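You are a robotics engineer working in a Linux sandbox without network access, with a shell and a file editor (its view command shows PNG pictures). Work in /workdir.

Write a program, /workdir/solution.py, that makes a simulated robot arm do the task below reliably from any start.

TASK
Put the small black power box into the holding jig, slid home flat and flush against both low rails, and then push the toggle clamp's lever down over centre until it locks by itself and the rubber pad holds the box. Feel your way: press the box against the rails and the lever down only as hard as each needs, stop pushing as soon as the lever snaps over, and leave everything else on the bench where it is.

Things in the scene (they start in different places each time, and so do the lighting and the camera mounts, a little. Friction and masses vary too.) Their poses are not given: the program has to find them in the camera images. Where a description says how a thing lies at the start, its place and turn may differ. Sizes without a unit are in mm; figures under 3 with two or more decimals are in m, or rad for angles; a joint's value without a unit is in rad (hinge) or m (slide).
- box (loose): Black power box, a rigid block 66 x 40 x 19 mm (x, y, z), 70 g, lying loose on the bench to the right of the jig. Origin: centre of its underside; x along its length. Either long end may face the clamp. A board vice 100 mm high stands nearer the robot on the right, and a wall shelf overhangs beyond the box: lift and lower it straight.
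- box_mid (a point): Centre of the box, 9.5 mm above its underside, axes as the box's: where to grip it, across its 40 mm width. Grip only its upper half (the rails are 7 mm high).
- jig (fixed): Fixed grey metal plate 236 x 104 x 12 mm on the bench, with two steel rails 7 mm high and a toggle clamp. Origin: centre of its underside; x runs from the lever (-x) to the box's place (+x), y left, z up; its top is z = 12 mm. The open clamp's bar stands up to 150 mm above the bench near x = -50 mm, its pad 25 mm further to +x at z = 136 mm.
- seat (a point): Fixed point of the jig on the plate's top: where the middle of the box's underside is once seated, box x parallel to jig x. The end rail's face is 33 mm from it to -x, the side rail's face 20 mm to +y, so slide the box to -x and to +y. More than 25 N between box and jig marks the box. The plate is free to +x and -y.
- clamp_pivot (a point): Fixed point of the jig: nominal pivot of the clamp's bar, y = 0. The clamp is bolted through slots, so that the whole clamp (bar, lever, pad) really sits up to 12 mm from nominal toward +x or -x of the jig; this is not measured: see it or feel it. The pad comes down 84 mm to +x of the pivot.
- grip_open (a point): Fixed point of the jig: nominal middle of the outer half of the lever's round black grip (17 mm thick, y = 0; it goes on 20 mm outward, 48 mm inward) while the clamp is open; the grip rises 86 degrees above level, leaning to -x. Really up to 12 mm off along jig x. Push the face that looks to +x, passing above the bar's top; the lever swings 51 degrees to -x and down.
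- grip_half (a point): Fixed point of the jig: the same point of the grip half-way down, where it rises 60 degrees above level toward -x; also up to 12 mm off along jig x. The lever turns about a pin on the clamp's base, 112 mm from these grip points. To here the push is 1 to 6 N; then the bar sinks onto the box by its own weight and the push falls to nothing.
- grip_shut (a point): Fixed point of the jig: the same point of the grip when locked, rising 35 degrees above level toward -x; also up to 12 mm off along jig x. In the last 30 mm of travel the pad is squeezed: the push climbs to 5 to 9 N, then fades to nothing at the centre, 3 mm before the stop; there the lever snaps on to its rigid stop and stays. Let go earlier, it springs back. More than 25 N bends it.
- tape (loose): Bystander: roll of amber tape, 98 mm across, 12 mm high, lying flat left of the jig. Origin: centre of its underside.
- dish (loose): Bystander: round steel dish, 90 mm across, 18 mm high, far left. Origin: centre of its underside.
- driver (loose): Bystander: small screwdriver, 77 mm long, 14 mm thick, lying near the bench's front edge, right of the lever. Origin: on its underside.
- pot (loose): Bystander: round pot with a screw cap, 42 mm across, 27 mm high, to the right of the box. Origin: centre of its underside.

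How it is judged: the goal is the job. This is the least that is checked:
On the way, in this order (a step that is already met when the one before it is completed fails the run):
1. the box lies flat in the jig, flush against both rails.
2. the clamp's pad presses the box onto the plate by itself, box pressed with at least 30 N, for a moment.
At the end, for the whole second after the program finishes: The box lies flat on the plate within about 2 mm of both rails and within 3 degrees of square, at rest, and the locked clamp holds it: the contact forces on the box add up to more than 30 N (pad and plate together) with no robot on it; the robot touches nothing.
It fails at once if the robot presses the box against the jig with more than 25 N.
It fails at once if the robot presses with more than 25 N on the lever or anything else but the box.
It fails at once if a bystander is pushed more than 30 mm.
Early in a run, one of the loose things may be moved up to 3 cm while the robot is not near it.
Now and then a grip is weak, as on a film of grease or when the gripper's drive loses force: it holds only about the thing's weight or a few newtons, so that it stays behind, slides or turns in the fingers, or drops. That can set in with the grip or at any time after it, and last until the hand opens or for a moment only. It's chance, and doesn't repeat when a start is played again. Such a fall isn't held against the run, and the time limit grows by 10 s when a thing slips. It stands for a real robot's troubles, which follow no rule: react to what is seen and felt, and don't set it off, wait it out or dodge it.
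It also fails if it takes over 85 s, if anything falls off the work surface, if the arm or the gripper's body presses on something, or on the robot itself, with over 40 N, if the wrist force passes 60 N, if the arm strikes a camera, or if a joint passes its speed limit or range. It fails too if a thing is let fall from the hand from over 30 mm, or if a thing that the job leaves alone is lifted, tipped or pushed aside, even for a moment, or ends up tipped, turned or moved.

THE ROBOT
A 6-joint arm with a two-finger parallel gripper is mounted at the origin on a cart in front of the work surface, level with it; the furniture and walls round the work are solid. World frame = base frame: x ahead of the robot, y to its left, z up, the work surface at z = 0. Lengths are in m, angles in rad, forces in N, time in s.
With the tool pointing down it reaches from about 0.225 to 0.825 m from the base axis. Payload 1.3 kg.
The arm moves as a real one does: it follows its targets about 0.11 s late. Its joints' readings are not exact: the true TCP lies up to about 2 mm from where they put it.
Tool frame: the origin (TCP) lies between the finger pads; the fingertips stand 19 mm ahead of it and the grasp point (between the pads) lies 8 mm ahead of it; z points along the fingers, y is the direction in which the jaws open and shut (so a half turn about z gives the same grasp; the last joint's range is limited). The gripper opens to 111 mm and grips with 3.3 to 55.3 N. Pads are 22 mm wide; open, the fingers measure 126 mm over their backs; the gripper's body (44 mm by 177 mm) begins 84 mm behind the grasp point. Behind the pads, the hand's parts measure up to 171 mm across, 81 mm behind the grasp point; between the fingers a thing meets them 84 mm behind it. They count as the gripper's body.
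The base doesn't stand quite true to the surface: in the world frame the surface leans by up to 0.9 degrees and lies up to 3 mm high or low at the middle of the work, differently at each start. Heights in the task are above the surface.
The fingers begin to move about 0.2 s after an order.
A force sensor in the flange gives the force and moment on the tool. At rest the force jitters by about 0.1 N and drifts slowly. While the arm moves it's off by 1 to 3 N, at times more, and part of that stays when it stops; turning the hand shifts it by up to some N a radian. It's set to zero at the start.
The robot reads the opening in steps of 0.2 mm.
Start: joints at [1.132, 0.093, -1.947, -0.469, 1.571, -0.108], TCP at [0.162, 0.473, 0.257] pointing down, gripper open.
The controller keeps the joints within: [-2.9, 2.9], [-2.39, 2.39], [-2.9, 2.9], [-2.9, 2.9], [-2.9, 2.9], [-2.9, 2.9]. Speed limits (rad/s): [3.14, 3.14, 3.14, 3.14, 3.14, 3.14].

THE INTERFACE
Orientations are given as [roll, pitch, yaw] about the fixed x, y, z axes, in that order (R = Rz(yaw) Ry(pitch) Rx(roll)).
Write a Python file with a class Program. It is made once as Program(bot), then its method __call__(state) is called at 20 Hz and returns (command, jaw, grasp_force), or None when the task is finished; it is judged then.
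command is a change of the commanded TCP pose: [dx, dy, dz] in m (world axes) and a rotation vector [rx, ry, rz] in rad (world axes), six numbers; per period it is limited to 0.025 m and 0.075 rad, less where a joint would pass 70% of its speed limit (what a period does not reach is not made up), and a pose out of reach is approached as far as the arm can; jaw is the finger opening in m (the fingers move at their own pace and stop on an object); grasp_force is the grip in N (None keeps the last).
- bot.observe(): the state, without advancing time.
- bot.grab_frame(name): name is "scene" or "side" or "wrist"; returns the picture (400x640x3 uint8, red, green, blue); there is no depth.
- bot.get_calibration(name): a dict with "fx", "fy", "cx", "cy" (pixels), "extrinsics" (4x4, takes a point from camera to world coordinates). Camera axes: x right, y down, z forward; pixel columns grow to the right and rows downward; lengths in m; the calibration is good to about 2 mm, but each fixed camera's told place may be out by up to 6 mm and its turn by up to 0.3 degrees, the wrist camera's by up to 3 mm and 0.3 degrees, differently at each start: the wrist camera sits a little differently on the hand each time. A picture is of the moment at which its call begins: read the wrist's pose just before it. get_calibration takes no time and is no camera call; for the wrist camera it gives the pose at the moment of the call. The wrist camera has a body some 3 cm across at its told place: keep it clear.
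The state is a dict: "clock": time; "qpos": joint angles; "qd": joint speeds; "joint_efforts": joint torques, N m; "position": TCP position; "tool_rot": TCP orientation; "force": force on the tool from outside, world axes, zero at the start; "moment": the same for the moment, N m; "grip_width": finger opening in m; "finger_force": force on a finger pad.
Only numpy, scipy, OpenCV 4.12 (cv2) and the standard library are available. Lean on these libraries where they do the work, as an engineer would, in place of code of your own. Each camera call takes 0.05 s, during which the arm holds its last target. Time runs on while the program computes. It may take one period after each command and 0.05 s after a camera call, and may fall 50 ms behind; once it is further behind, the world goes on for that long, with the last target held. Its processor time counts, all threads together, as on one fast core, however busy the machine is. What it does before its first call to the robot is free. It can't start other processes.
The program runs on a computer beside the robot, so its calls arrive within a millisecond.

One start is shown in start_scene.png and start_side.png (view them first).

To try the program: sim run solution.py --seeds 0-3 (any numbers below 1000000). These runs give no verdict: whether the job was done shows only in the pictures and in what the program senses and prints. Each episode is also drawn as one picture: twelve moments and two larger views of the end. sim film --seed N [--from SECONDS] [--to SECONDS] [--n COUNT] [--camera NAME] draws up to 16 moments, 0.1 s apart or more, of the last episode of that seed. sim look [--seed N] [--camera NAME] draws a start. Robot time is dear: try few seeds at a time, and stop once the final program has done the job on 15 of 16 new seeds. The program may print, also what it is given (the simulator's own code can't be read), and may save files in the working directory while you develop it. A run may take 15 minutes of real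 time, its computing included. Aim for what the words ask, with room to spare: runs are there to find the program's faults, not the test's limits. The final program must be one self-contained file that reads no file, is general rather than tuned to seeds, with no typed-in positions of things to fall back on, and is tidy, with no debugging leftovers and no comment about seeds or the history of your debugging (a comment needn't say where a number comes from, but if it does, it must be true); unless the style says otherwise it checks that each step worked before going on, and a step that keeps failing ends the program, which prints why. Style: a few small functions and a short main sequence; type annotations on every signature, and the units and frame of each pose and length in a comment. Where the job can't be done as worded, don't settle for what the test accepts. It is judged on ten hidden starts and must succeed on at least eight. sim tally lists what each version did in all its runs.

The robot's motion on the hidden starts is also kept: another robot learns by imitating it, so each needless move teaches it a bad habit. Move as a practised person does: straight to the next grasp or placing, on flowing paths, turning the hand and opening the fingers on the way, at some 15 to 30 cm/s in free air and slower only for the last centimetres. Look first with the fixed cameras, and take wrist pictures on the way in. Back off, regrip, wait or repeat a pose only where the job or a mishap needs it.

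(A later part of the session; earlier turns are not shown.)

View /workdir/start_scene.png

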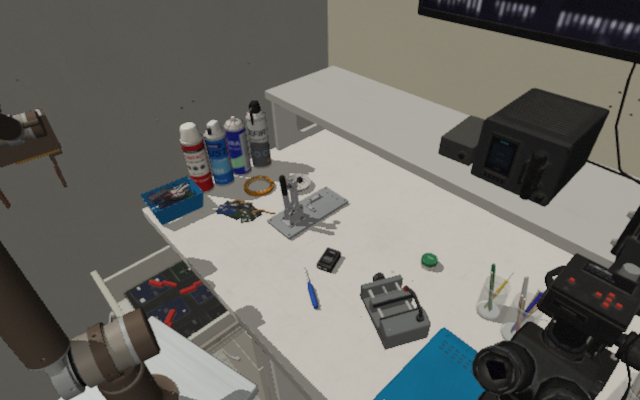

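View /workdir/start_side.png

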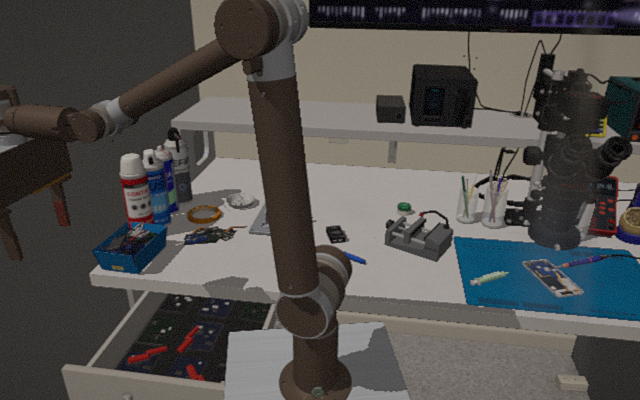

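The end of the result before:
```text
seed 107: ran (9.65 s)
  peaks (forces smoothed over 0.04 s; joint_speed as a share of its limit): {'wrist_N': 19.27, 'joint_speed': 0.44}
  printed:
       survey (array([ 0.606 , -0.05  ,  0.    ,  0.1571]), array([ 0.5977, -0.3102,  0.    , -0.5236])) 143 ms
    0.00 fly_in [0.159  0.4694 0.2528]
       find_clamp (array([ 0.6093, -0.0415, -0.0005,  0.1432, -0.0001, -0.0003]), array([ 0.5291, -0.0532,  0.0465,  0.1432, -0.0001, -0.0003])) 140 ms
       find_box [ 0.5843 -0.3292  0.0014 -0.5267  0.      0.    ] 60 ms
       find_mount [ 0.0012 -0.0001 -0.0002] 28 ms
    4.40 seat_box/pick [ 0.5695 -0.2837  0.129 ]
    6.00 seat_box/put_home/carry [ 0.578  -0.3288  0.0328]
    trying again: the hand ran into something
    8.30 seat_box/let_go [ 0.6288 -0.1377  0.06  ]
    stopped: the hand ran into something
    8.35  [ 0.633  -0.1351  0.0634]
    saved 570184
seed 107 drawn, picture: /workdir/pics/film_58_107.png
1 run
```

```bash
cd /workdir; mkdir -p dev/looks; time (for s in $(seq 200 279); do f=$(sim look --seed $s --camera scene | sed 's/picture: //'); mv $f dev/looks/$s.png; done); python3 - <<'E'
import cv2,numpy as np,glob
fs=sorted(glob.glob('dev/looks/*.png')); print(cv2.imread(fs[0]).shape)
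ims=[]
for f in fs:
    im=cv2.imread(f); im=cv2.resize(im,(640,400))[150:330,230:470].copy(); cv2.putText(im,f[-7:-4],(2,175),0,.5,(0,0,255)); ims.append(im)
for k in (0,1): cv2.imwrite(f'dev/{"ab"[k]}.png',np.vstack([np.hstack(ims[k*40+i:k*40+i+8]) for i in range(0,40,8)]))
E
```

View /workdir/dev/a.png

View /workdir/dev/b.png

```text
(400, 640, 3)

real	7m36.737s
user	0m5.282s
sys	0m2.271s
```

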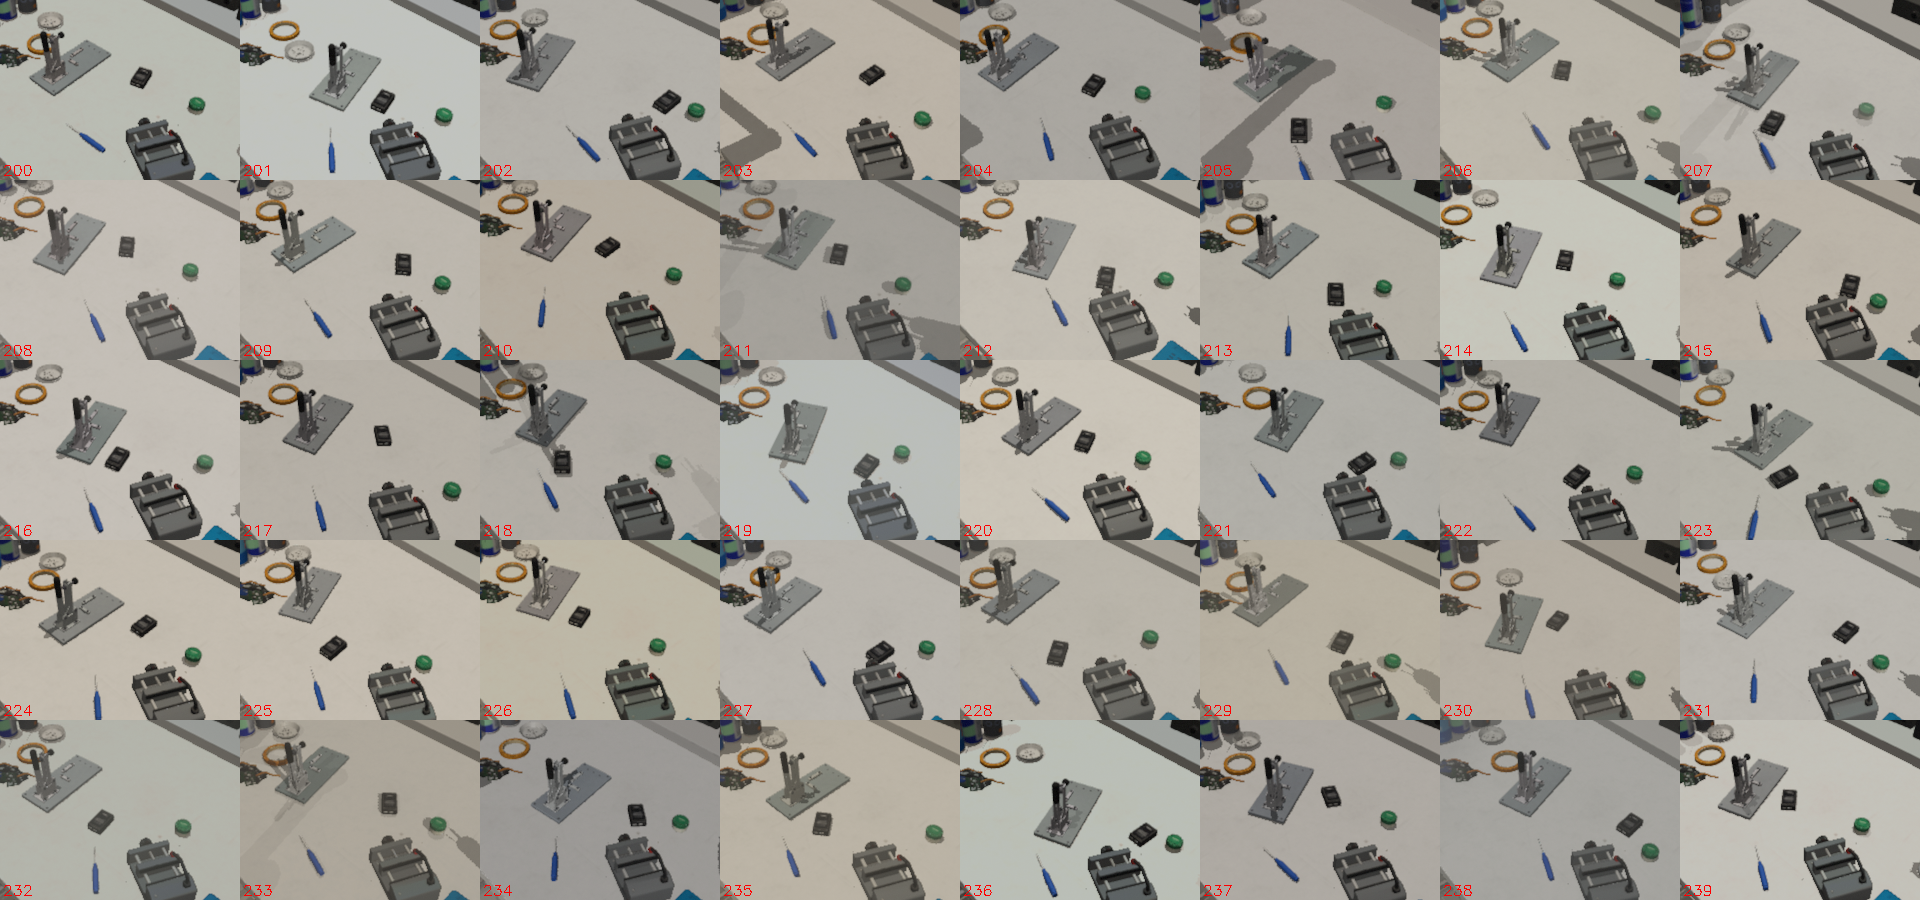

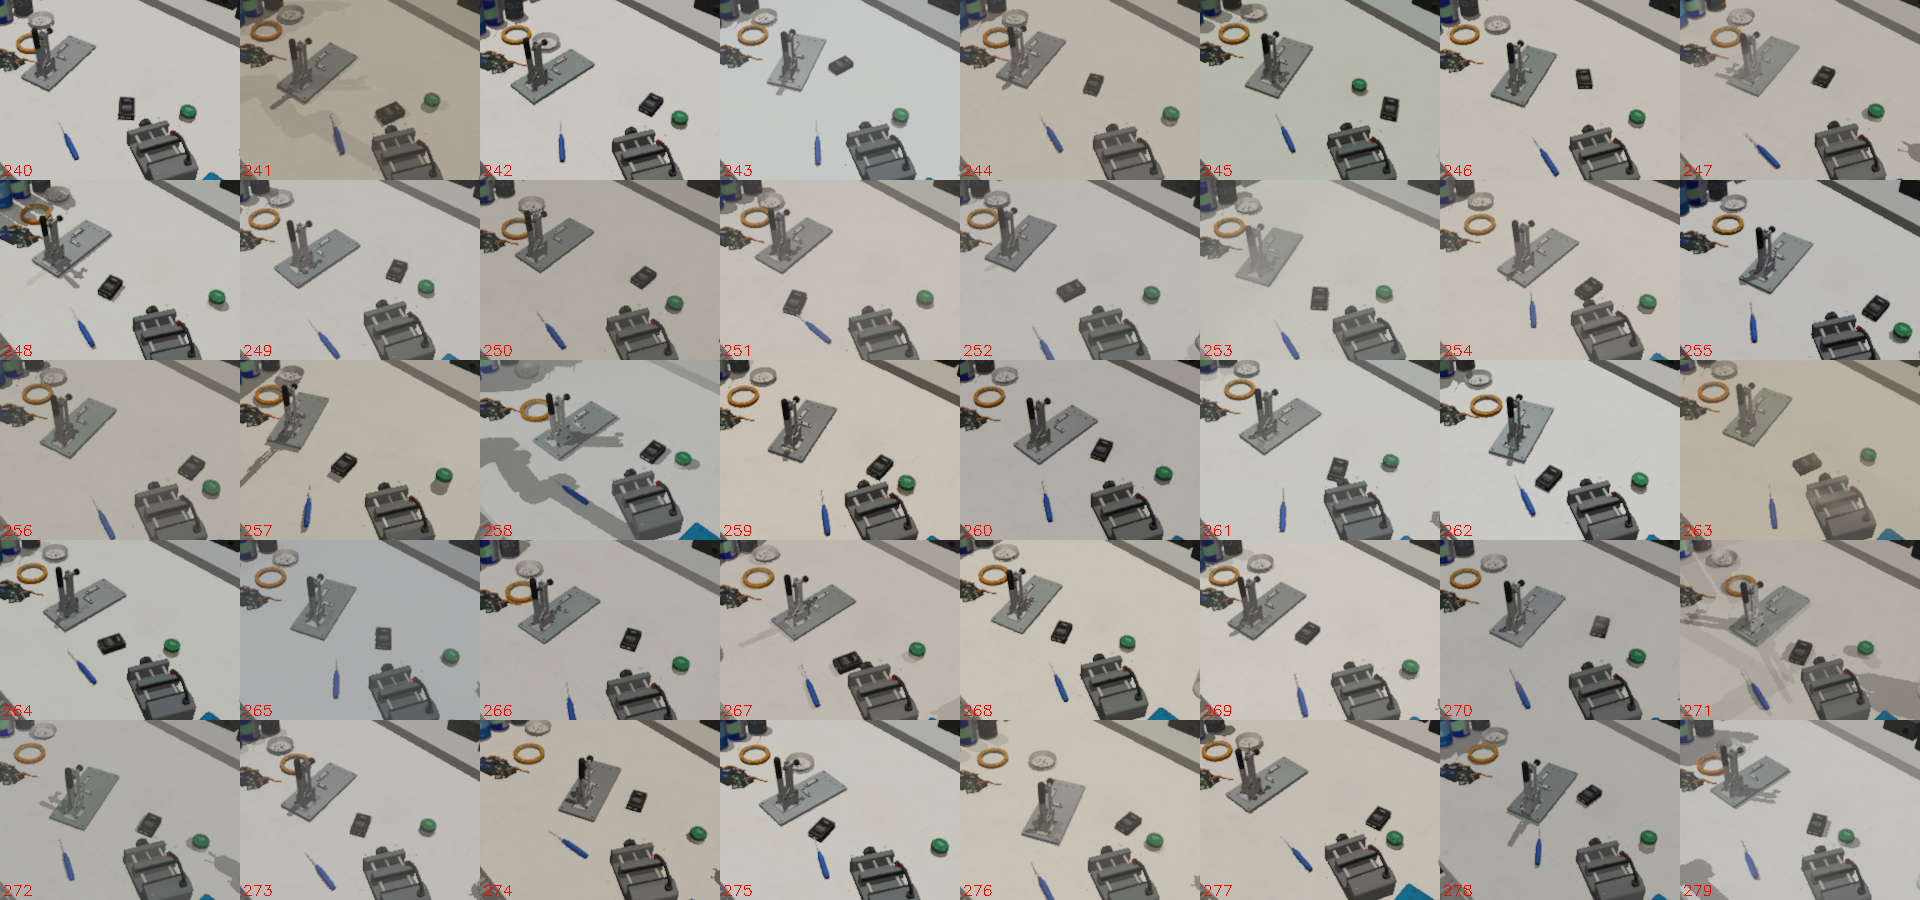

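```bash
cd /workdir && cat -n solution.py | sed -n 1,330p
```

```bash
cd /workdir && cat -n solution.py | sed -n 330,700p; cat dev/hook.py; cat dev/u.py dev/off.py dev/fault.py
```

View /workdir/start_scene.png

View /workdir/start_side.png

```text
     1	"""Seat the power box in the holding jig and lock the toggle clamp on it.
     2	
     3	Lengths are in m, angles in rad, forces in N, times in s. A pose is
     4	[x, y, z, yaw, pitch, roll], in the world frame unless said otherwise. The hand
     5	always points down, so only the position and yaw of its pose are commanded.
     6	"""
     7	from __future__ import annotations
     8	
     9	from collections import deque
    10	from collections.abc import Callable, Generator
    11	from itertools import product
    12	from typing import Any, NamedTuple
    13	
    14	import cv2
    15	import numpy as np
    16	from scipy.ndimage import map_coordinates
    17	from scipy.optimize import least_squares
    18	from scipy.spatial import cKDTree
    19	from scipy.spatial.transform import Rotation
    20	
    21	Array = np.ndarray
    22	Order = tuple[Array, float, float]  # pose change (m, rad; world), jaw opening (m), grip (N)
    23	Steps = Generator[Order, None, Any]
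    24	MM = 1e-3
    25	DT = 0.05  # s, control period
    26	SMOOTHING = np.hanning(11)[1:-1]  # spreads each change of speed over these periods
    27	ATTEMPTS = 6  # at seating the box
    28	OUTLINE_POINTS = 100  # edge searches round one body
    29	
    30	# The hand, m; x is toward the wrist camera, y along the jaws to the left
    31	START = np.array([0.162, 0.473, 0.257, 1.24, 0.0, 0.0])  # the robot's start pose, world
    32	TIP, PAD_HALF = 0.019, 0.011  # fingertips below the TCP; half a pad's width
    33	JAW_WIDE, JAW_BOX = 0.111, 0.060  # openings: the widest, and for passing round the box
    34	GRIP_FORCE = 30.0  # N
    35	LOOK_HEIGHT = 0.12  # the TCP above the bench for a close view
    36	BODY_HALF = (0.022, 0.0885)  # the gripper's body in x and y
    37	BULK = np.array([[81, 0, 15], [22, 88.5, 0], [22, -88.5, 0]]) * MM  # camera and body corners: x, y, radius
    38	FINGERS = np.array([  # outlines of the left and right finger: x, outward of the pad's face, down
    39	    [[10.4, -0.4, 18.7], [-10.4, -0.4, 18.7], [-10.4, -0.4, -33],
    40	     [11.6, 3, 17.7], [11.6, 6.4, 17.7], [11.6, 9.1, -35]],
    41	    [[8.6, 0.4, 18.5], [-8.6, 0.4, 18.5], [-8.6, 0.4, -33],
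    42	     [12.4, 3, 17.5], [12.4, 6.9, 17.5], [12.4, 9.6, -35]]]) * MM
    43	
    44	# The furniture, m, world frame
    45	BENCH_MIDDLE, BENCH_HALF = np.array([0.58, -0.04, 0.0, 0.0, 0.0, 0.0]), 0.29  # the square that is searched
    46	SHELF_YAW, SHELF_EDGE = -0.264, 0.728  # heading (rad) to the shelf; range to its edge, less a margin
    47	
    48	# The box, m, box frame
    49	BOX_SIZE = (0.066, 0.040)
    50	BOX = np.array([(sx * x, sy * y, z) for sx, sy, (x, y, z) in product(  # the corners that make its outline
    51	    (-1, 1), (-1, 1), ((33, 20.6, 0), (33.1, 18.8, 15.6), (31.6, 20.3, 15.6)))]) * MM
    52	GRIP_HEIGHT = 0.012 + TIP  # TCP above the underside: the fingertips pass over the rails
    53	GRIP_WIDTHS = (0.035, 0.046)  # openings at which it is between the pads
    54	MAX_OFF_CENTRE = 0.016  # along x, from its middle to the grip
    55	
    56	# The jig, m, jig frame
    57	PLATE_HALF = np.array([118, 52]) * MM
    58	SEAT = np.array([44.9, -0.6, 12]) * MM  # the middle of the seated box's underside
    59	MARKS = np.array([[110, 43, 12], [110, -43, 12], [-110, 43, 12], [-110, -43, 12],  # corner holes
    60	                  [98, 22, 12], [98, 0, 12], [98, -22, 12],  # small holes
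    61	                  [7.1, 12, 20], [7.1, -12, 20], [29, 24.3, 20], [65, 24.3, 20]]) * MM  # rail screws
    62	PIN = np.array([-80, 0, 47]) * MM  # the lever's pin, nominal
    63	PAD_FROM_PIN = 0.055  # along x to the open pad's face
    64	GRIP_SPAN, GRIP_RADIUS = (0.068, 0.136), 0.0085  # the lever's grip as it shows, outward from the pin
    65	PUSH_RADIUS = 0.114  # where the fingertips push it, outward from the pin
    66	OPEN, HALF, SHUT = np.radians([86, 60, 35])  # the lever's rise above level
    67	
    68	
    69	class Failure(Exception):
    70	    """A step did not work."""
    71	
    72	
    73	# ---------------------------------------------------------------- geometry
    74	
    75	def place(pose: Array, points: Array) -> Array:
    76	    """Points (m) from the pose's frame to the world frame."""
    77	    return points @ Rotation.from_euler("ZYX", pose[3:]).as_matrix().T + pose[:3]
    78	
    79	
    80	def local(pose: Array, points: Array) -> Array:
    81	    """Points (m) from the world frame to the pose's frame."""
    82	    return (points - pose[:3]) @ Rotation.from_euler("ZYX", pose[3:]).as_matrix()
    83	
    84	
    85	def moved(pose: Array, x: float = 0.0, y: float = 0.0, z: float = 0.0) -> Array:
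    86	    """The pose shifted along its own axes (m)."""
    87	    return np.r_[place(pose, np.array([x, y, z])), pose[3:]]
    88	
    89	
    90	def at_height(pose: Array, z: float) -> Array:
    91	    """The pose raised or lowered to a height (m, world)."""
    92	    return np.r_[pose[:2], z, pose[3:]]
    93	
    94	
    95	def overhang(hand: Array) -> float:
    96	    """How far (m) a hand pose must back off along its x for body and camera to pass the shelf."""
    97	    heading = np.array([np.cos(SHELF_YAW), np.sin(SHELF_YAW), 0.0])
    98	    reach = (place(hand, BULK * [1, 1, 0]) @ heading + BULK[:, 2]).max()
    99	    return max(reach - SHELF_EDGE, 0.0) / max(np.cos(hand[3] - SHELF_YAW), 0.5)
   100	
   101	
   102	def before_shelf(hand: Array) -> Array:
   103	    """The hand pose, backed off until it can rise and sink in front of the shelf."""
   104	    return moved(hand, x=-overhang(hand))
   105	
   106	
   107	def sidestep(hand: Array, pin: Array) -> float:
   108	    """How far (m) a low hand pose must shift to its right for the gripper's body to miss the open clamp."""
   109	    flank = place(pin, np.linspace([-0.018, -0.010, 0], [PAD_FROM_PIN, -0.014, 0], 20))
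   110	    ahead, left, _ = local(hand, flank).T
   111	    return np.max(BODY_HALF[1] + 0.007 - left[abs(ahead) < BODY_HALF[0] + 0.007], initial=0.0)
   112	
   113	
   114	def grip_shape(angle: float) -> Array:
   115	    """Points on the lever's grip (m, from the pin, jig axes) when it rises by this angle."""
   116	    turns = np.radians(list(product(range(0, 360, 24), range(-80, 81, 20))))
   117	    ball = Rotation.from_euler("ZY", turns).apply([GRIP_RADIUS, 0, 0])
   118	    axis = np.array([-np.cos(angle), 0.0, np.sin(angle)])
   119	    return np.r_[ball + axis * (GRIP_SPAN[0] + GRIP_RADIUS), ball + axis * (GRIP_SPAN[1] - GRIP_RADIUS)]
   120	
   121	
   122	def pushing(pin: Array, angle: float) -> Array:
   123	    """The hand pose at which the shut fingertips' rear edge touches the lever at this angle."""
   124	    cos, sin = np.cos(angle), np.sin(angle)
   125	    return moved(pin, x=GRIP_RADIUS * sin - PUSH_RADIUS * cos + PAD_HALF,
   126	                 z=GRIP_RADIUS * cos + PUSH_RADIUS * sin + TIP)
   127	
   128	
   129	# ------------------------------------------------------------------ vision
   130	
   131	class View(NamedTuple):
   132	    grey: Array  # brightness, above zero
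   133	    lens: Array  # 3x3, world directions to homogeneous pixels
   134	    eye: Array  # the camera's place, m, world
   135	    hand: Array  # the hand's measured pose, with z up
   136	    jaw: float  # finger opening, m
   137	
   138	
   139	def project(view: View, points: Array) -> Array:
   140	    """World points (m) to pixels."""
   141	    rays = (points - view.eye) @ view.lens.T
   142	    return rays[..., :2] / rays[..., 2:]
   143	
   144	
   145	def find_rectangle(view: View, near: Array, half: float, size: tuple[float, float], yaws: Array,
   146	                   cell: float, contrast: float) -> Array:
   147	    """Rough pose of a dark rectangle (size in m) level with `near` and within `half` (m) of it.
   148	
   149	    Its rim is matched in a plan view of `cell` m a pixel; edges fainter than `contrast` count for little.
   150	    """
   151	    steps = np.arange(-half, half, cell)
   152	    x, y = np.meshgrid(near[0] + steps, near[1] + steps)
   153	    pixels = project(view, np.dstack([x, y, np.full_like(x, near[2])])).astype(np.float32)
   154	    plan = np.log(cv2.remap(view.grey, pixels, None, cv2.INTER_LINEAR, borderMode=cv2.BORDER_REPLICATE))
   155	    slope = np.dstack([cv2.Sobel(plan, -1, 1, 0), cv2.Sobel(plan, -1, 0, 1)])
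   156	    slope /= np.linalg.norm(slope, axis=2, keepdims=True) + contrast
   157	    mid, matches = int(np.hypot(*size) / cell / 2) + 3, []
   158	    for yaw in yaws:
   159	        shape = np.full((2 * mid + 1, 2 * mid + 1), 255, np.uint8)
   160	        corners = cv2.boxPoints(((mid, mid), (size[0] / cell, size[1] / cell), np.degrees(yaw)))
   161	        cv2.fillConvexPoly(shape, np.int32(corners * 16), 0, cv2.LINE_AA, 4)
   162	        rim = np.dstack([cv2.Sobel(shape, cv2.CV_32F, 1, 0), cv2.Sobel(shape, cv2.CV_32F, 0, 1)])
   163	        rim /= np.linalg.norm(rim, axis=2).sum()
   164	        _, score, _, (col, row) = cv2.minMaxLoc(cv2.matchTemplate(slope, rim, cv2.TM_CCORR))
   165	        matches.append((score, x[0, col + mid], y[row + mid, 0], yaw))
   166	    _, best_x, best_y, best_yaw = max(matches)
   167	    return np.array([best_x, best_y, near[2], best_yaw, 0.0, 0.0])
   168	
   169	
   170	def fit(misfit: Callable[[Array], Array], start: Array, prior: Array, spread: Array, slack: float) -> Array:
   171	    """The pose that minimises a misfit (pixels, outliers beyond `slack`), held to prior +- spread."""
   172	    free = np.diag(spread)[:, spread > 0]
   173	
   174	    def cost(change: Array) -> Array:
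   175	        errors = misfit(start + free @ change)
   176	        return np.r_[errors / np.sqrt(1 + (errors / slack) ** 2), 0.5 * (so_far + change)]
   177	
   178	    so_far = (start - prior)[spread > 0] / spread[spread > 0]
   179	    return start + free @ least_squares(cost, np.zeros_like(so_far), xtol=1e-2, max_nfev=6).x
   180	
   181	
   182	def outline_edges(view: View, pose: Array, body: Array, reach: float) -> Array:
   183	    """Dark-to-light edges within `reach` pixels of the outline of a convex body (m, in the pose's frame).
   184	
   185	    One row each: the body's point (3), the edge's pixel (2) and its outward normal (2).
   186	    """
   187	    pixels = project(view, place(pose, body))
   188	    hull = cv2.convexHull(pixels.astype(np.float32), returnPoints=False)[:, 0]
   189	    hull = np.r_[hull, hull[0]]
   190	    sides = np.diff(pixels[hull], axis=0)
   191	    ends = np.r_[0, np.cumsum(np.linalg.norm(sides, axis=1))]
   192	    along = np.linspace(0, ends[-1], OUTLINE_POINTS, endpoint=False)
   193	    points = np.column_stack([np.interp(along, ends, axis) for axis in body[hull].T])
   194	    normals = (sides[:, ::-1] * [1, -1] / np.diff(ends)[:, None])[np.searchsorted(ends, along, "right") - 1]
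   195	    spots = project(view, place(pose, points))
   196	    steps = np.arange(-reach - 2, reach + 2.1, 0.5)
   197	    lines = spots[:, None] + normals[:, None] * steps[:, None]
   198	    no_glints = cv2.morphologyEx(view.grey, cv2.MORPH_OPEN, np.ones((3, 3)))
   199	    grey = map_coordinates(no_glints, [lines[..., 1], lines[..., 0]], order=1, mode="nearest")
   200	    ratio = grey[:, 6:-2] / grey[:, 2:-6]
   201	    at_edge = abs(steps - steps[ratio.argmax(1) + 4, None]) <= 2
   202	    climb = np.maximum(np.gradient(grey ** 2.2, axis=1), 1e-6) * at_edge  # in linear light
   203	    edges = spots + normals * (climb @ steps / climb.sum(1))[:, None]
   204	    return np.c_[points, edges, normals][ratio.max(1) > 1.3]
   205	
   206	
   207	def fit_outline(view: View, bodies: list[Array], prior: Array, spread: Array,
   208	                reach: float) -> tuple[Array, float]:
   209	    """Pose of dark convex bodies (m, their frame), and the share of their outline that agrees with it."""
   210	    def misfit(pose: Array) -> Array:
   211	        return np.sum((project(view, place(pose, edges[:, :3])) - edges[:, 3:5]) * edges[:, 5:], axis=1)
   212	
   213	    best = prior
   214	    for span in (reach, 4, 2):
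   215	        edges = np.concatenate([outline_edges(view, best, body, span) for body in bodies])
   216	        best = fit(misfit, best, prior, spread, span / 3)
   217	    return best, np.sum(abs(misfit(best)) < 1.5) / (OUTLINE_POINTS * len(bodies))
   218	
   219	
   220	def find_mount(view: View) -> Array:
   221	    """Where the wrist camera really sits, from how it sees the fingers: m from its told place, hand axes."""
   222	    fingers = [(finger + [0, view.jaw / 2, 0]) * [1, side, -1] for finger, side in zip(FINGERS, (1, -1))]
   223	    seen, agreement = fit_outline(view, fingers, view.hand, np.array([2, 2, 2, 0, 0, 0]) * MM, 8)
   224	    return -local(view.hand, seen[:3]) if agreement > 0.4 else np.zeros(3)
   225	
   226	
   227	def find_jig(view: View, near: Array, doubt: float) -> Array:
   228	    """The jig's pose from its holes and screws in a wrist view, within `doubt` (m) of `near`."""
   229	    width = int(4.2 / (view.eye[2] - near[2])) | 1  # pixels across 12 mm
   230	    pits = cv2.morphologyEx(np.log(view.grey), cv2.MORPH_BLACKHAT, np.ones((width, width)))
   231	    pits = cv2.morphologyEx(np.uint8(pits > 0.2), cv2.MORPH_OPEN, np.ones((3, 3)))
   232	    _, _, stats, centres = cv2.connectedComponentsWithStats(pits)
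   233	    spots = cKDTree(np.r_[centres[stats[:, 2:4].max(1) <= width], [[-1e3, -1e3]]])
   234	
   235	    def misfit(pose: Array) -> Array:
   236	        pixels = project(view, place(pose, MARKS))
   237	        return (pixels - spots.data[spots.query(pixels)[1]]).ravel()
   238	
   239	    steps = np.linspace(-doubt, doubt, 21)
   240	    shifts = np.array(list(product(steps, steps, [0.0])))
   241	    turned = [near + [0, 0, 0, yaw, 0, 0] for yaw in np.linspace(-2.5, 2.5, 5) * doubt]
   242	    marks = np.array([place(pose, MARKS) + shifts[:, None] for pose in turned])
   243	    gaps = np.minimum(spots.query(project(view, marks), distance_upper_bound=5)[0], 5).sum(2)
   244	    turn, shift = np.unravel_index(gaps.argmin(), gaps.shape)
   245	    jig = turned[turn] + np.r_[shifts[shift], 0, 0, 0]
   246	    for slack in (3, 0.7):
   247	        jig = fit(misfit, jig, near, np.array([doubt, doubt, 0.004, 0.05, 0.003, 0.003]), slack)
   248	    if np.sum(np.hypot(*misfit(jig).reshape(-1, 2).T) < 1.5) < 4:
   249	        raise Failure("the jig's holes and screws are not where the jig should be")
   250	    return jig
   251	
   252	
   253	def find_clamp(view: View, near: Array) -> tuple[Array, Array]:
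   254	    """The poses of the jig (roughly at `near`) and of the open lever's pin (jig axes), from a wrist view."""
   255	    jig, grip = find_jig(view, near, 0.025), grip_shape(OPEN)
   256	    fits = [fit_outline(view, [grip], moved(jig, *PIN + [slot, 0, 0]), np.array([8, 8, 0, 0, 0, 0]) * MM, 12)
   257	            for slot in (-0.007, 0.007)]
   258	    pin, agreement = max(fits, key=lambda found: found[1])
   259	    if agreement < 0.4 or np.any(abs(local(jig, pin[:3]) - PIN)[:2] > [0.018, 0.007]):
   260	        raise Failure("the clamp's open lever is not to be seen")
   261	    return jig, pin
   262	
   263	
   264	def find_box(view: View, jig: Array, near: Array) -> Array:
   265	    """The box's pose on the bench or the plate, from a wrist view, within some 7 cm of `near`."""
   266	    yaws = near[3] + np.radians(np.arange(-48, 49, 8))
   267	    rough = find_rectangle(view, np.r_[near[:2], jig[2] + 0.02], 0.12, BOX_SIZE, yaws, 0.0025, 2.0)
   268	    from_plate = max(abs(local(jig, rough[:3])[:2]) - PLATE_HALF)
   269	    rough[2] = jig[2] + (SEAT[2] if from_plate < 0 else 0.0)
   270	    box, agreement = fit_outline(view, [BOX], rough, np.array([5, 5, 0.7, 100, 0, 0]) * MM, 7)
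   271	    if agreement < 0.4:
   272	        raise Failure("the box is not to be seen")
   273	    return moved(box, z=0.002 if 0 <= from_plate < 0.04 else 0.0)  # a finger must pass over the plate
   274	
   275	
   276	def is_seated(view: View, jig: Array) -> bool:
   277	    """Whether the box lies square and against both rails, with box and jig measured in one wrist view."""
   278	    seat = moved(find_jig(view, jig, 0.005), *SEAT)
   279	    box, agreement = fit_outline(view, [BOX], seat, np.array([5, 5, 0, 100, 0, 0]) * MM, 5)
   280	    gaps, turn = local(seat, box[:3])[:2] * [1, -1], box[3] - seat[3]
   281	    return agreement > 0.75 and -0.003 < gaps.min() and gaps.max() < 0.0012 and abs(turn) < 0.03
   282	
   283	
   284	# ------------------------------------------------------------------ motion
   285	
   286	class Robot:
   287	    """Queues smoothed straight moves, gives one order a period, and takes pictures."""
   288	
   289	    def __init__(self, bot: Any) -> None:
   290	        self.bot = bot
   291	        self.state: dict[str, Any] = {}
   292	        self.target = START.copy()  # commanded hand pose
   293	        self.queue = np.zeros((0, 6))  # its changes in the coming periods
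   294	        self.jaw = JAW_WIDE
   295	        self.holding = False
   296	        self.mount = np.zeros(3)  # the wrist camera's error, m, hand axes
   297	        self.forces: deque[Array] = deque([np.zeros(3)], maxlen=10)  # latest readings, N, world
   298	
   299	    def head_for(self, goal: Array, speed: float, last: float = 0.0) -> None:
   300	        """Queue a move to a hand pose that flows out of the one before; its `last` stretch (m) is slow."""
   301	        change = (goal - self.target - self.queue.sum(0)) * [1, 1, 1, 1, 0, 0]
   302	        length = np.linalg.norm(change[:3])
   303	        fast = np.ones(max(round(max((length - last) / speed, abs(change[3]) / 0.9) / DT), 1))
   304	        slow = np.full(round(min(last, length) / (0.4 * speed) / DT), 0.4)
   305	        shares = np.convolve(np.r_[fast, slow], SMOOTHING)
   306	        start = max(len(self.queue) - len(SMOOTHING) + 1, 0)
   307	        self.queue = np.pad(self.queue, ((0, start + len(shares) - len(self.queue)), (0, 0)))
   308	        self.queue[start:] += np.outer(shares / shares.sum(), change)
   309	
   310	    def here(self) -> Array:
   311	        """The hand's measured position with its commanded yaw."""
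   312	        return np.r_[self.state["position"], self.target[3:]]
   313	
   314	    def brake(self) -> None:
   315	        """Drop the queued moves and come to a quick, smooth stop."""
   316	        self.queue = np.outer([0.8, 0.5, 0.2], self.queue[:1].sum(0))
   317	
   318	    def step(self, extra: Array | float = 0.0) -> Steps:
   319	        """One period: the queued change of pose plus an extra shift (m, world)."""
   320	        change, self.queue = self.queue[:1].sum(0), self.queue[1:]
   321	        change[:3] += extra
   322	        self.target = self.target + change
   323	        yield np.r_[change[:3], 0, 0, change[3]], self.jaw, GRIP_FORCE
   324	        self.forces.append(self.state["force"])
   325	        if self.holding and self.state["grip_width"] < GRIP_WIDTHS[0]:
   326	            raise Failure("the box slipped out of the fingers")
   327	        if np.linalg.norm(self.forces[-1] - np.median(self.forces, axis=0)) > 12:
   328	            raise Failure("the hand ran into something")
   329	
   330	    def run(self, leave: int = 0) -> Steps:
```

```text
   330	    def run(self, leave: int = 0) -> Steps:
   331	        """Follow the queue until only `leave` periods of it are left."""
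   332	        while len(self.queue) > leave:
   333	            yield from self.step()
   334	
   335	    def look(self, camera: str) -> View:
   336	        """Take a picture; the wrist camera is put where it really sits, as far as that is known."""
   337	        state, calibration = self.bot.observe(), self.bot.get_calibration(camera)
   338	        grey = cv2.cvtColor(self.bot.grab_frame(camera), cv2.COLOR_RGB2GRAY) + np.float32(8)
   339	        told = np.asarray(calibration["extrinsics"])
   340	        optics = np.array([[calibration["fx"], 0, calibration["cx"]],
   341	                           [0, calibration["fy"], calibration["cy"]], [0, 0, 1]])
   342	        hand = np.r_[state["position"], state["tool_rot"][::-1] - [0, 0, np.pi]]
   343	        error = place(hand, self.mount) - hand[:3] if camera == "wrist" else 0.0
   344	        return View(grey, optics @ told[:3, :3].T, told[:3, 3] + error, hand, state["grip_width"])
   345	
   346	
   347	# ----------------------------------------------------------------- the job
   348	
   349	def survey(robot: Robot) -> tuple[Array, Array]:
   350	    """Rough poses of the jig and of the box to its right, from the scene camera."""
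   351	    view = robot.look("scene")
   352	    jig = find_rectangle(view, moved(BENCH_MIDDLE, z=0.010), BENCH_HALF, (0.238, 0.106),
   353	                         np.radians(np.arange(-36, 37, 3)), 0.004, 0.5)
   354	    box = find_rectangle(view, moved(jig, x=-0.03, y=-0.2), 0.22, (0.074, 0.046),
   355	                         np.radians(np.arange(-60, 61, 7.5)), 0.003, 1.5)
   356	    return moved(jig, z=-0.010), moved(box, z=-0.010)
   357	
   358	
   359	def spot(robot: Robot, find: Callable[[View], Any]) -> Steps:
   360	    """Take a wrist view and find something in it, if need be again from higher up; return both."""
   361	    for _ in range(2):
   362	        view = robot.look("wrist")
   363	        try:
   364	            return view, find(view)
   365	        except Failure as miss:
   366	            print(f"looking again: {miss}")
   367	        robot.brake()
   368	        robot.head_for(moved(robot.target, z=0.05), 0.15)
   369	        yield from robot.run()
   370	    view = robot.look("wrist")
   371	    return view, find(view)
   372	
   373	
   374	def fly_in(robot: Robot, jig: Array, box: Array) -> Steps:
   375	    """Sweep over the jig and down toward the box (rough poses); return exact ones of jig, lever pin and box."""
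   376	    robot.head_for(moved(jig, -0.06, 0.08, 0.24), 0.28)
   377	    robot.head_for(moved(jig, -0.04, -0.03, 0.24), 0.15)
   378	    yield from robot.run(leave=len(SMOOTHING))
   379	    _, (jig, pin) = yield from spot(robot, lambda view: find_clamp(view, jig))
   380	    over_box = before_shelf(moved(box, z=LOOK_HEIGHT))
   381	    robot.jaw = JAW_BOX
   382	    robot.head_for(moved(jig, np.clip(local(jig, over_box[:3])[0], -0.10, 0.0), -0.08, 0.22), 0.2)
   383	    robot.head_for(over_box, 0.2, last=0.025)
   384	    yield from robot.run(leave=7)
   385	    view, box = yield from spot(robot, lambda view: find_box(view, jig, box))
   386	    robot.mount = find_mount(view)
   387	    return [moved(pose, *robot.mount) for pose in (jig, pin, box)]  # the hand was square to each when seen
   388	
   389	
   390	def pick(robot: Robot, grasp: Array, pin: Array) -> Steps:
   391	    """Go down to a hand pose and grip the box.
   392	
   393	    Under the shelf the hand comes in low along the box. Close to the clamp it comes down
   394	    to one side, opened wider, and the closing left finger draws the box over.
   395	    """
   396	    aside = min(sidestep(grasp, pin), (JAW_WIDE - JAW_BOX) / 2 + 0.004)
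   397	    robot.jaw = min(JAW_BOX + 2 * aside, JAW_WIDE)
   398	    grasp = moved(grasp, y=-aside)
   399	    low = before_shelf(grasp)
   400	    if max(aside, sidestep(robot.target, pin)) > 0.004:
   401	        robot.head_for(at_height(low, LOOK_HEIGHT), 0.12)
   402	    robot.head_for(moved(low, z=0.04), 0.16)
   403	    if overhang(grasp) > 0.004:
   404	        robot.head_for(moved(low, z=0.007), 0.09)
   405	    robot.head_for(grasp, 0.08)
   406	    yield from robot.run(leave=2)
   407	    robot.jaw = 0.0
   408	    for _ in range(30):
   409	        width = robot.state["grip_width"]
   410	        yield from robot.step()
   411	        if width < GRIP_WIDTHS[1] and width - robot.state["grip_width"] < 0.003:
   412	            break
   413	    if not GRIP_WIDTHS[0] < robot.state["grip_width"] < GRIP_WIDTHS[1]:
   414	        raise Failure("the fingers did not close across the box")
   415	    robot.holding = True
   416	
   417	
   418	def carry(robot: Robot, home: Array, pin: Array) -> Steps:
   419	    """Carry the box low, round the open clamp, to just off the hand pose `home` that seats it."""
   420	    above, start = moved(home, 0.004, -0.004, 0.011), robot.target
   421	    if overhang(start) > 0.004:
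   422	        robot.head_for(moved(start, z=0.006), 0.04)
   423	        yield from robot.run(leave=5)
   424	        start = before_shelf(moved(start, z=0.006))
   425	        robot.head_for(start, 0.12)
   426	    pad = np.r_[moved(pin, x=PAD_FROM_PIN)[:2], above[2]]
   427	    along, across, _ = local(above, start[:3])
   428	    round_clamp = across < -0.06 and local(start, pad)[0] > -0.04  # the gripper's body is not yet past the pad
   429	    lifted = moved(above, along, min(across, -0.106) if round_clamp else across)
   430	    robot.head_for(np.r_[lifted[:3], start[3:]], 0.09)
   431	    while len(robot.queue) > 6 or (len(robot.queue) and robot.here()[2] < start[2] + 0.003):
   432	        yield from robot.step()  # until the box is really in the air
   433	    if round_clamp:
   434	        roomy = np.r_[moved(above, y=-0.11)[:3], (start[3] + 3 * home[3]) / 4, 0, 0]
   435	        tight = moved(np.r_[pad, SHELF_YAW, 0, 0], 0.038, -0.118)
   436	        robot.head_for(next((via for via in np.linspace(roomy, tight, 8) if not overhang(via)), tight), 0.18)
   437	    robot.head_for(above, 0.16, last=0.025)
   438	    yield from robot.run(leave=2)
   439	
   440	
   441	def touch_down(robot: Robot, home: Array) -> Steps:
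   442	    """Lower the box until the plate is felt; return the force reading (N, world) just before."""
   443	    while (height := local(home, robot.target[:3])[2]) > -0.009:
   444	        zero = np.median(list(robot.forces)[-7:], axis=0)
   445	        if robot.forces[-1][2] - zero[2] > (1.2 if height < 0.002 else 4.0):  # higher up the arm still sways
   446	            return zero
   447	        yield from robot.step(np.array([0, 0, -np.clip(0.01 + 3 * height, 0.01, 0.025) * DT]))
   448	    raise Failure("the box did not meet the plate")
   449	
   450	
   451	def slide_home(robot: Robot, home: Array) -> Steps:
   452	    """Slide the box on the plate until both rails push back lightly."""
   453	    inward = place(home, np.diag([-1.0, 1.0, -1.0])) - home[:3]  # rows: to the end rail, side rail, plate
   454	    wanted = np.array([4.5, 4.0, 1.5])  # N
   455	    gains = np.array([1.6, 4.5, 1.6]) * MM  # m/s per N; the arm is softest sideways
   456	    zero = yield from touch_down(robot, home)
   457	    robot.head_for(moved(robot.target, z=0.003), 0.015)  # takes up the joints' friction as they reverse
   458	    held = 0
   459	    for _ in range(120):
   460	        felt = inward @ (zero - robot.forces[-1])
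   461	        passed = inward @ (robot.state["position"] - home[:3]) > 0.008  # as when the box slides in the fingers
   462	        held = held + 1 if np.all(((felt > 0.7 * wanted) | passed)[:2]) else 0
   463	        if held == 3:
   464	            return
   465	        yield from robot.step(np.clip(gains * (wanted - felt), -0.01, 0.02 * ~passed) @ inward * DT)
   466	    raise Failure("the box did not come up against both rails")
   467	
   468	
   469	def let_go(robot: Robot) -> Steps:
   470	    """Stop and open the fingers; unless they are empty, ease off and wait until they have parted."""
   471	    robot.holding, robot.jaw = False, JAW_BOX
   472	    robot.brake()
   473	    if robot.state["grip_width"] < GRIP_WIDTHS[0]:
   474	        return
   475	    robot.head_for(robot.here(), 0.1)
   476	    for _ in range(30):
   477	        yield from robot.step()
   478	        if robot.state["grip_width"] > GRIP_WIDTHS[1]:
   479	            return
   480	    raise Failure("the fingers do not open")
   481	
   482	
   483	def rise(robot: Robot, goal: Array) -> Steps:
   484	    """Lift the open hand toward a pose, passing before the shelf, until the box is in view."""
   485	    if overhang(robot.target) > 0.004:
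   486	        robot.head_for(moved(before_shelf(robot.target), z=0.004), 0.1)
   487	    robot.head_for(goal, 0.17)
   488	    while len(robot.queue) and robot.state["position"][2] < LOOK_HEIGHT - 0.025:
   489	        yield from robot.step()
   490	
   491	
   492	def put_home(robot: Robot, home: Array, pin: Array) -> Steps:
   493	    """Take the held box to the hand pose that seats it; a box held askew is only laid on the free plate."""
   494	    if robot.state["grip_width"] > BOX_SIZE[1] + 0.0015:
   495	        beside = moved(home, 0.004, -0.012)
   496	        yield from carry(robot, beside, pin)
   497	        yield from touch_down(robot, beside)
   498	        raise Failure("the box was askew in the fingers")
   499	    yield from carry(robot, home, pin)
   500	    yield from slide_home(robot, home)
   501	
   502	
   503	def seat_box(robot: Robot, jig: Array, pin: Array, box: Array) -> Steps:
   504	    """Put the box home and see that it is there; after a slip, find it and take it up again."""
   505	    home = moved(jig, *SEAT + [0, 0, GRIP_HEIGHT])
   506	    off_centre = min(overhang(moved(home, x=0.004)), MAX_OFF_CENTRE)  # keeps the camera from the shelf
   507	    for _ in range(ATTEMPTS):
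   508	        try:
   509	            yield from pick(robot, moved(box, x=-off_centre, z=GRIP_HEIGHT), pin)
   510	            yield from put_home(robot, moved(home, x=-off_centre), pin)
   511	            yield from let_go(robot)
   512	            yield from rise(robot, moved(pushing(pin, OPEN), x=PAD_FROM_PIN + 0.025, z=-0.005))
   513	            _, seated = yield from spot(robot, lambda view: is_seated(view, jig))
   514	            if seated:
   515	                return
   516	            print("trying again: the box is not flush against both rails")
   517	        except Failure as mishap:
   518	            print(f"trying again: {mishap}")
   519	        left_at = robot.here()
   520	        yield from let_go(robot)
   521	        yield from rise(robot, before_shelf(at_height(left_at, LOOK_HEIGHT)))
   522	        _, box = yield from spot(robot, lambda view: find_box(view, jig, left_at))
   523	        robot.brake()
   524	    raise Failure("the box will not stay home against both rails")
   525	
   526	
   527	def push_lever(robot: Robot, pin: Array, angle: float) -> Steps:
   528	    """Push the lever along its arc from this angle; return whether it was felt to snap over."""
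   529	    zero = np.median(list(robot.forces)[-3:], axis=0)
   530	    peak = low = 0.0  # N: the most push while the pad is squeezed, and the least since
   531	    while angle > SHUT - 0.02 / PUSH_RADIUS:
   532	        normal = moved(pin, np.sin(angle), 0, np.cos(angle))[:3] - pin[:3]
   533	        push = (robot.forces[-1] - zero) @ normal
   534	        to_go = (angle - SHUT) * PUSH_RADIUS + (robot.state["position"] - robot.target[:3]) @ normal
   535	        if push > 14 or (to_go < 0.008 and peak < 3):
   536	            break  # jammed, or no squeeze where there should be one
   537	        if peak > 3 and to_go < 0.02 and (push < 0.3 * peak or low < min(0.5 * peak, push - 1.5)):
   538	            return True  # the push has faded, or has faded and met the stop
   539	        if to_go < 0.028:
   540	            peak, low = (push, push) if push > peak else (peak, min(low, push))
   541	        speed = np.interp(to_go, [0.012, 0.045, 0.09, 0.105], [0.014, 0.065, 0.065, 0.035])
   542	        before, angle = pushing(pin, angle), angle - speed * DT / PUSH_RADIUS
   543	        yield from robot.step((pushing(pin, angle) - before)[:3])
   544	    return False
   545	
   546	
   547	def leave_lever(robot: Robot, pin: Array) -> Steps:
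   548	    """Ease off the lever and leave it; return whether it stayed down instead of following the fingers."""
   549	    start, back = robot.state["position"], moved(pin, 0.7, 0, 0.7)[:3] - pin[:3]
   550	    yield from robot.step(0.004 * back)  # unwinds the arm, which has lagged behind its target
   551	    robot.head_for(moved(pushing(pin, SHUT), 0.019, 0, 0.019), 0.055)
   552	    robot.head_for(moved(pushing(pin, HALF), z=0.005), 0.09)
   553	    near, far = [], []  # pushes, N: where an unlocked lever springs after the fingers, and beyond
   554	    while len(robot.queue):
   555	        yield from robot.step()
   556	        if (backed := (robot.state["position"] - start) @ back) > 0.002:
   557	            (near if backed < 0.012 else far).append(robot.forces[-1] @ back)
   558	    return bool(near and far) and np.median(near) - np.median(far[-6:]) < 2.2
   559	
   560	
   561	def lock_clamp(robot: Robot, pin: Array) -> Steps:
   562	    """Pass over the open bar with shut fingers and push the lever over centre."""
   563	    robot.jaw, snapped = 0.0, False
   564	    robot.head_for(moved(pushing(pin, OPEN), x=PAD_FROM_PIN + 0.015), 0.17)
   565	    for angle in (OPEN + 0.05, HALF, HALF):
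   566	        robot.head_for(pushing(pin, angle), 0.17, last=0.015)
   567	        yield from robot.run(leave=2)
   568	        snapped |= yield from push_lever(robot, pin, angle)
   569	        if (yield from leave_lever(robot, pin)) and snapped:
   570	            return
   571	        print("trying again: the lever did not snap over and stay")
   572	    raise Failure("the clamp does not lock")
   573	
   574	
   575	def job(robot: Robot) -> Steps:
   576	    """The main sequence; jig, box and pin are world poses."""
   577	    jig, box = survey(robot)
   578	    jig, pin, box = yield from fly_in(robot, jig, box)
   579	    yield from seat_box(robot, jig, pin, box)
   580	    yield from lock_clamp(robot, pin)
   581	    print("done: the box is home and the clamp is locked")
   582	
   583	
   584	class Program:
   585	    """Plays the job one control period a call, and ends with the reason if a step keeps failing."""
   586	
   587	    def __init__(self, bot: Any) -> None:
   588	        cv2.setNumThreads(1)
   589	        self.robot = Robot(bot)
   590	        self.steps = job(self.robot)
   591	
   592	    def __call__(self, state: dict[str, Any]) -> Order | None:
   593	        self.robot.state = state
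   594	        try:
   595	            return next(self.steps, None)
   596	        except Failure as failure:
   597	            print(f"stopped: {failure}")
   598	            return None

# ---- dev instrumentation
import pickle,glob,time,inspect
np.set_printoptions(precision=4,suppress=True,linewidth=160)
REC={'views':[],'log':[],'calls':[]}
def _wrap(n):
    f=globals()[n]
    def g(*a,**k):
        t=time.process_time()
        try: r=f(*a,**k)
        except Failure as e: print('  ',n,'FAIL',e); raise
        REC['calls'].append((n,r))
        print('  ',n,r if n!='survey' else (r[0][:4],r[1][:4]),'%.0f ms'%(1000*(time.process_time()-t))); return r
    globals()[n]=g
for _n in ('survey','find_mount','find_box','find_clamp'): _wrap(_n)
_look=Robot.look
def look(self,camera='wrist'):
    v=_look(self,camera); REC['views'].append((camera,self.state['clock'],tuple(v))); return v
Robot.look=look
_P=Program
class Program(_P):
    def __init__(s,bot):
        super().__init__(bot); s.ph=None
        if 'EXTRA' in globals(): s.steps=EXTRA(s.robot)
    def __call__(s,st):
        r=super().__call__(st); g=s.steps; names=[]
        while g is not None and getattr(g,'gi_frame',None): names.append(g.gi_code.co_name); g=g.gi_yieldfrom
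        ph='/'.join(n for n in names if n not in('run','step','job'))
        if ph!=s.ph: print('%.2f %s'%(st['clock'],ph),st['position']); s.ph=ph
        REC['log'].append((ph,st,s.robot.target.copy()))
        if r is None:
            n="%06x"%(hash(tuple(REC["log"][0][1]["qpos"]))%16**6); pickle.dump(REC,open(f'/workdir/dev/run_{n}.pkl','wb')); print('saved',n)
        return r
import pickle,cv2,numpy as np
def proj(c,P):
    T=np.linalg.inv(c['extrinsics']);p=np.asarray(P)@T[:3,:3].T+T[:3,3]
    return np.stack([c['fx']*p[...,0]/p[...,2]+c['cx'],c['fy']*p[...,1]/p[...,2]+c['cy']],-1)
def top(im,c,x0,x1,y0,y1,z,res):
    X,Y=np.meshgrid(np.arange(x1,x0,-res),np.arange(y1,y0,-res),indexing='ij')
    uv=proj(c,np.stack([X,Y,X*0+z],-1)).astype(np.float32)
    return cv2.remap(im,uv[...,0],uv[...,1],cv2.INTER_CUBIC)
import sys; sys.path.insert(0,'/workdir')
from solution import *
import pickle,time
np.set_printoptions(precision=4,suppress=True,linewidth=160)
def mk(im,c,st):
    class B:
        observe=lambda s:st; get_calibration=lambda s,n:c; grab_frame=lambda s,n:im
    return Robot(B())
if __name__=='__main__':
  for i in range(24):
    d=pickle.load(open(f'dev/start_{i}.pkl','rb')); t=time.time(); j,b=survey(mk(d['scene'],d['scene_cal'],d['st'])); print(i,j[:4],b[:4],'%.2f'%(time.time()-t))
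    if i in(3,4):
        fr,log=pickle.load(open(f'dev/fly_{i-3}.pkl','rb')); V=[mk(f[3],f[2],f[1]).look() for f in fr if f[0]=='wrist']
        for k in (3,4,5,9):
            t=time.time()
            try:
                print('  ',k,find_mount(V[k])*1000,end=' ')
                if k<9: jj=find_jig(V[k],j,.025); print(jj,local(jj,find_pin(V[k],jj)[:3]),time.time()-t)
                else: print(find_box(V[k],b),time.time()-t)
            except Failure as e: print(e)
# dev-only fault injection: drop the box once at a chosen place, and let the lever go early once
_step=Robot.step; FAULT={'n':0,'lever':0}
def step(self,extra=0.0):
    if self.holding and FAULT['n']<3:
        jig=[r for n,r in REC['calls'] if n=='find_clamp'][0][0]; y=local(jig,self.state['position'])[1]
        if FAULT['n'] or y>DROP_Y[int(abs(jig[0])*1e6)%len(DROP_Y)]:
            if not FAULT['n']: print('INJECT drop at',local(jig,self.state['position']))
            FAULT['n']+=1; self.jaw=.048
    elif self.holding: self.jaw=0.0
    yield from _step(self,extra)
Robot.step=step
_push=push_lever
def push_lever(robot,pin,angle):
    if FAULT['lever']: return (yield from _push(robot,pin,angle))
    FAULT['lever']=1
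    for o in _push(robot,pin,angle):
        yield o
        if robot.target[2]<pushing(pin,SHUT+.03)[2]: print('INJECT early release'); break
    return True
```

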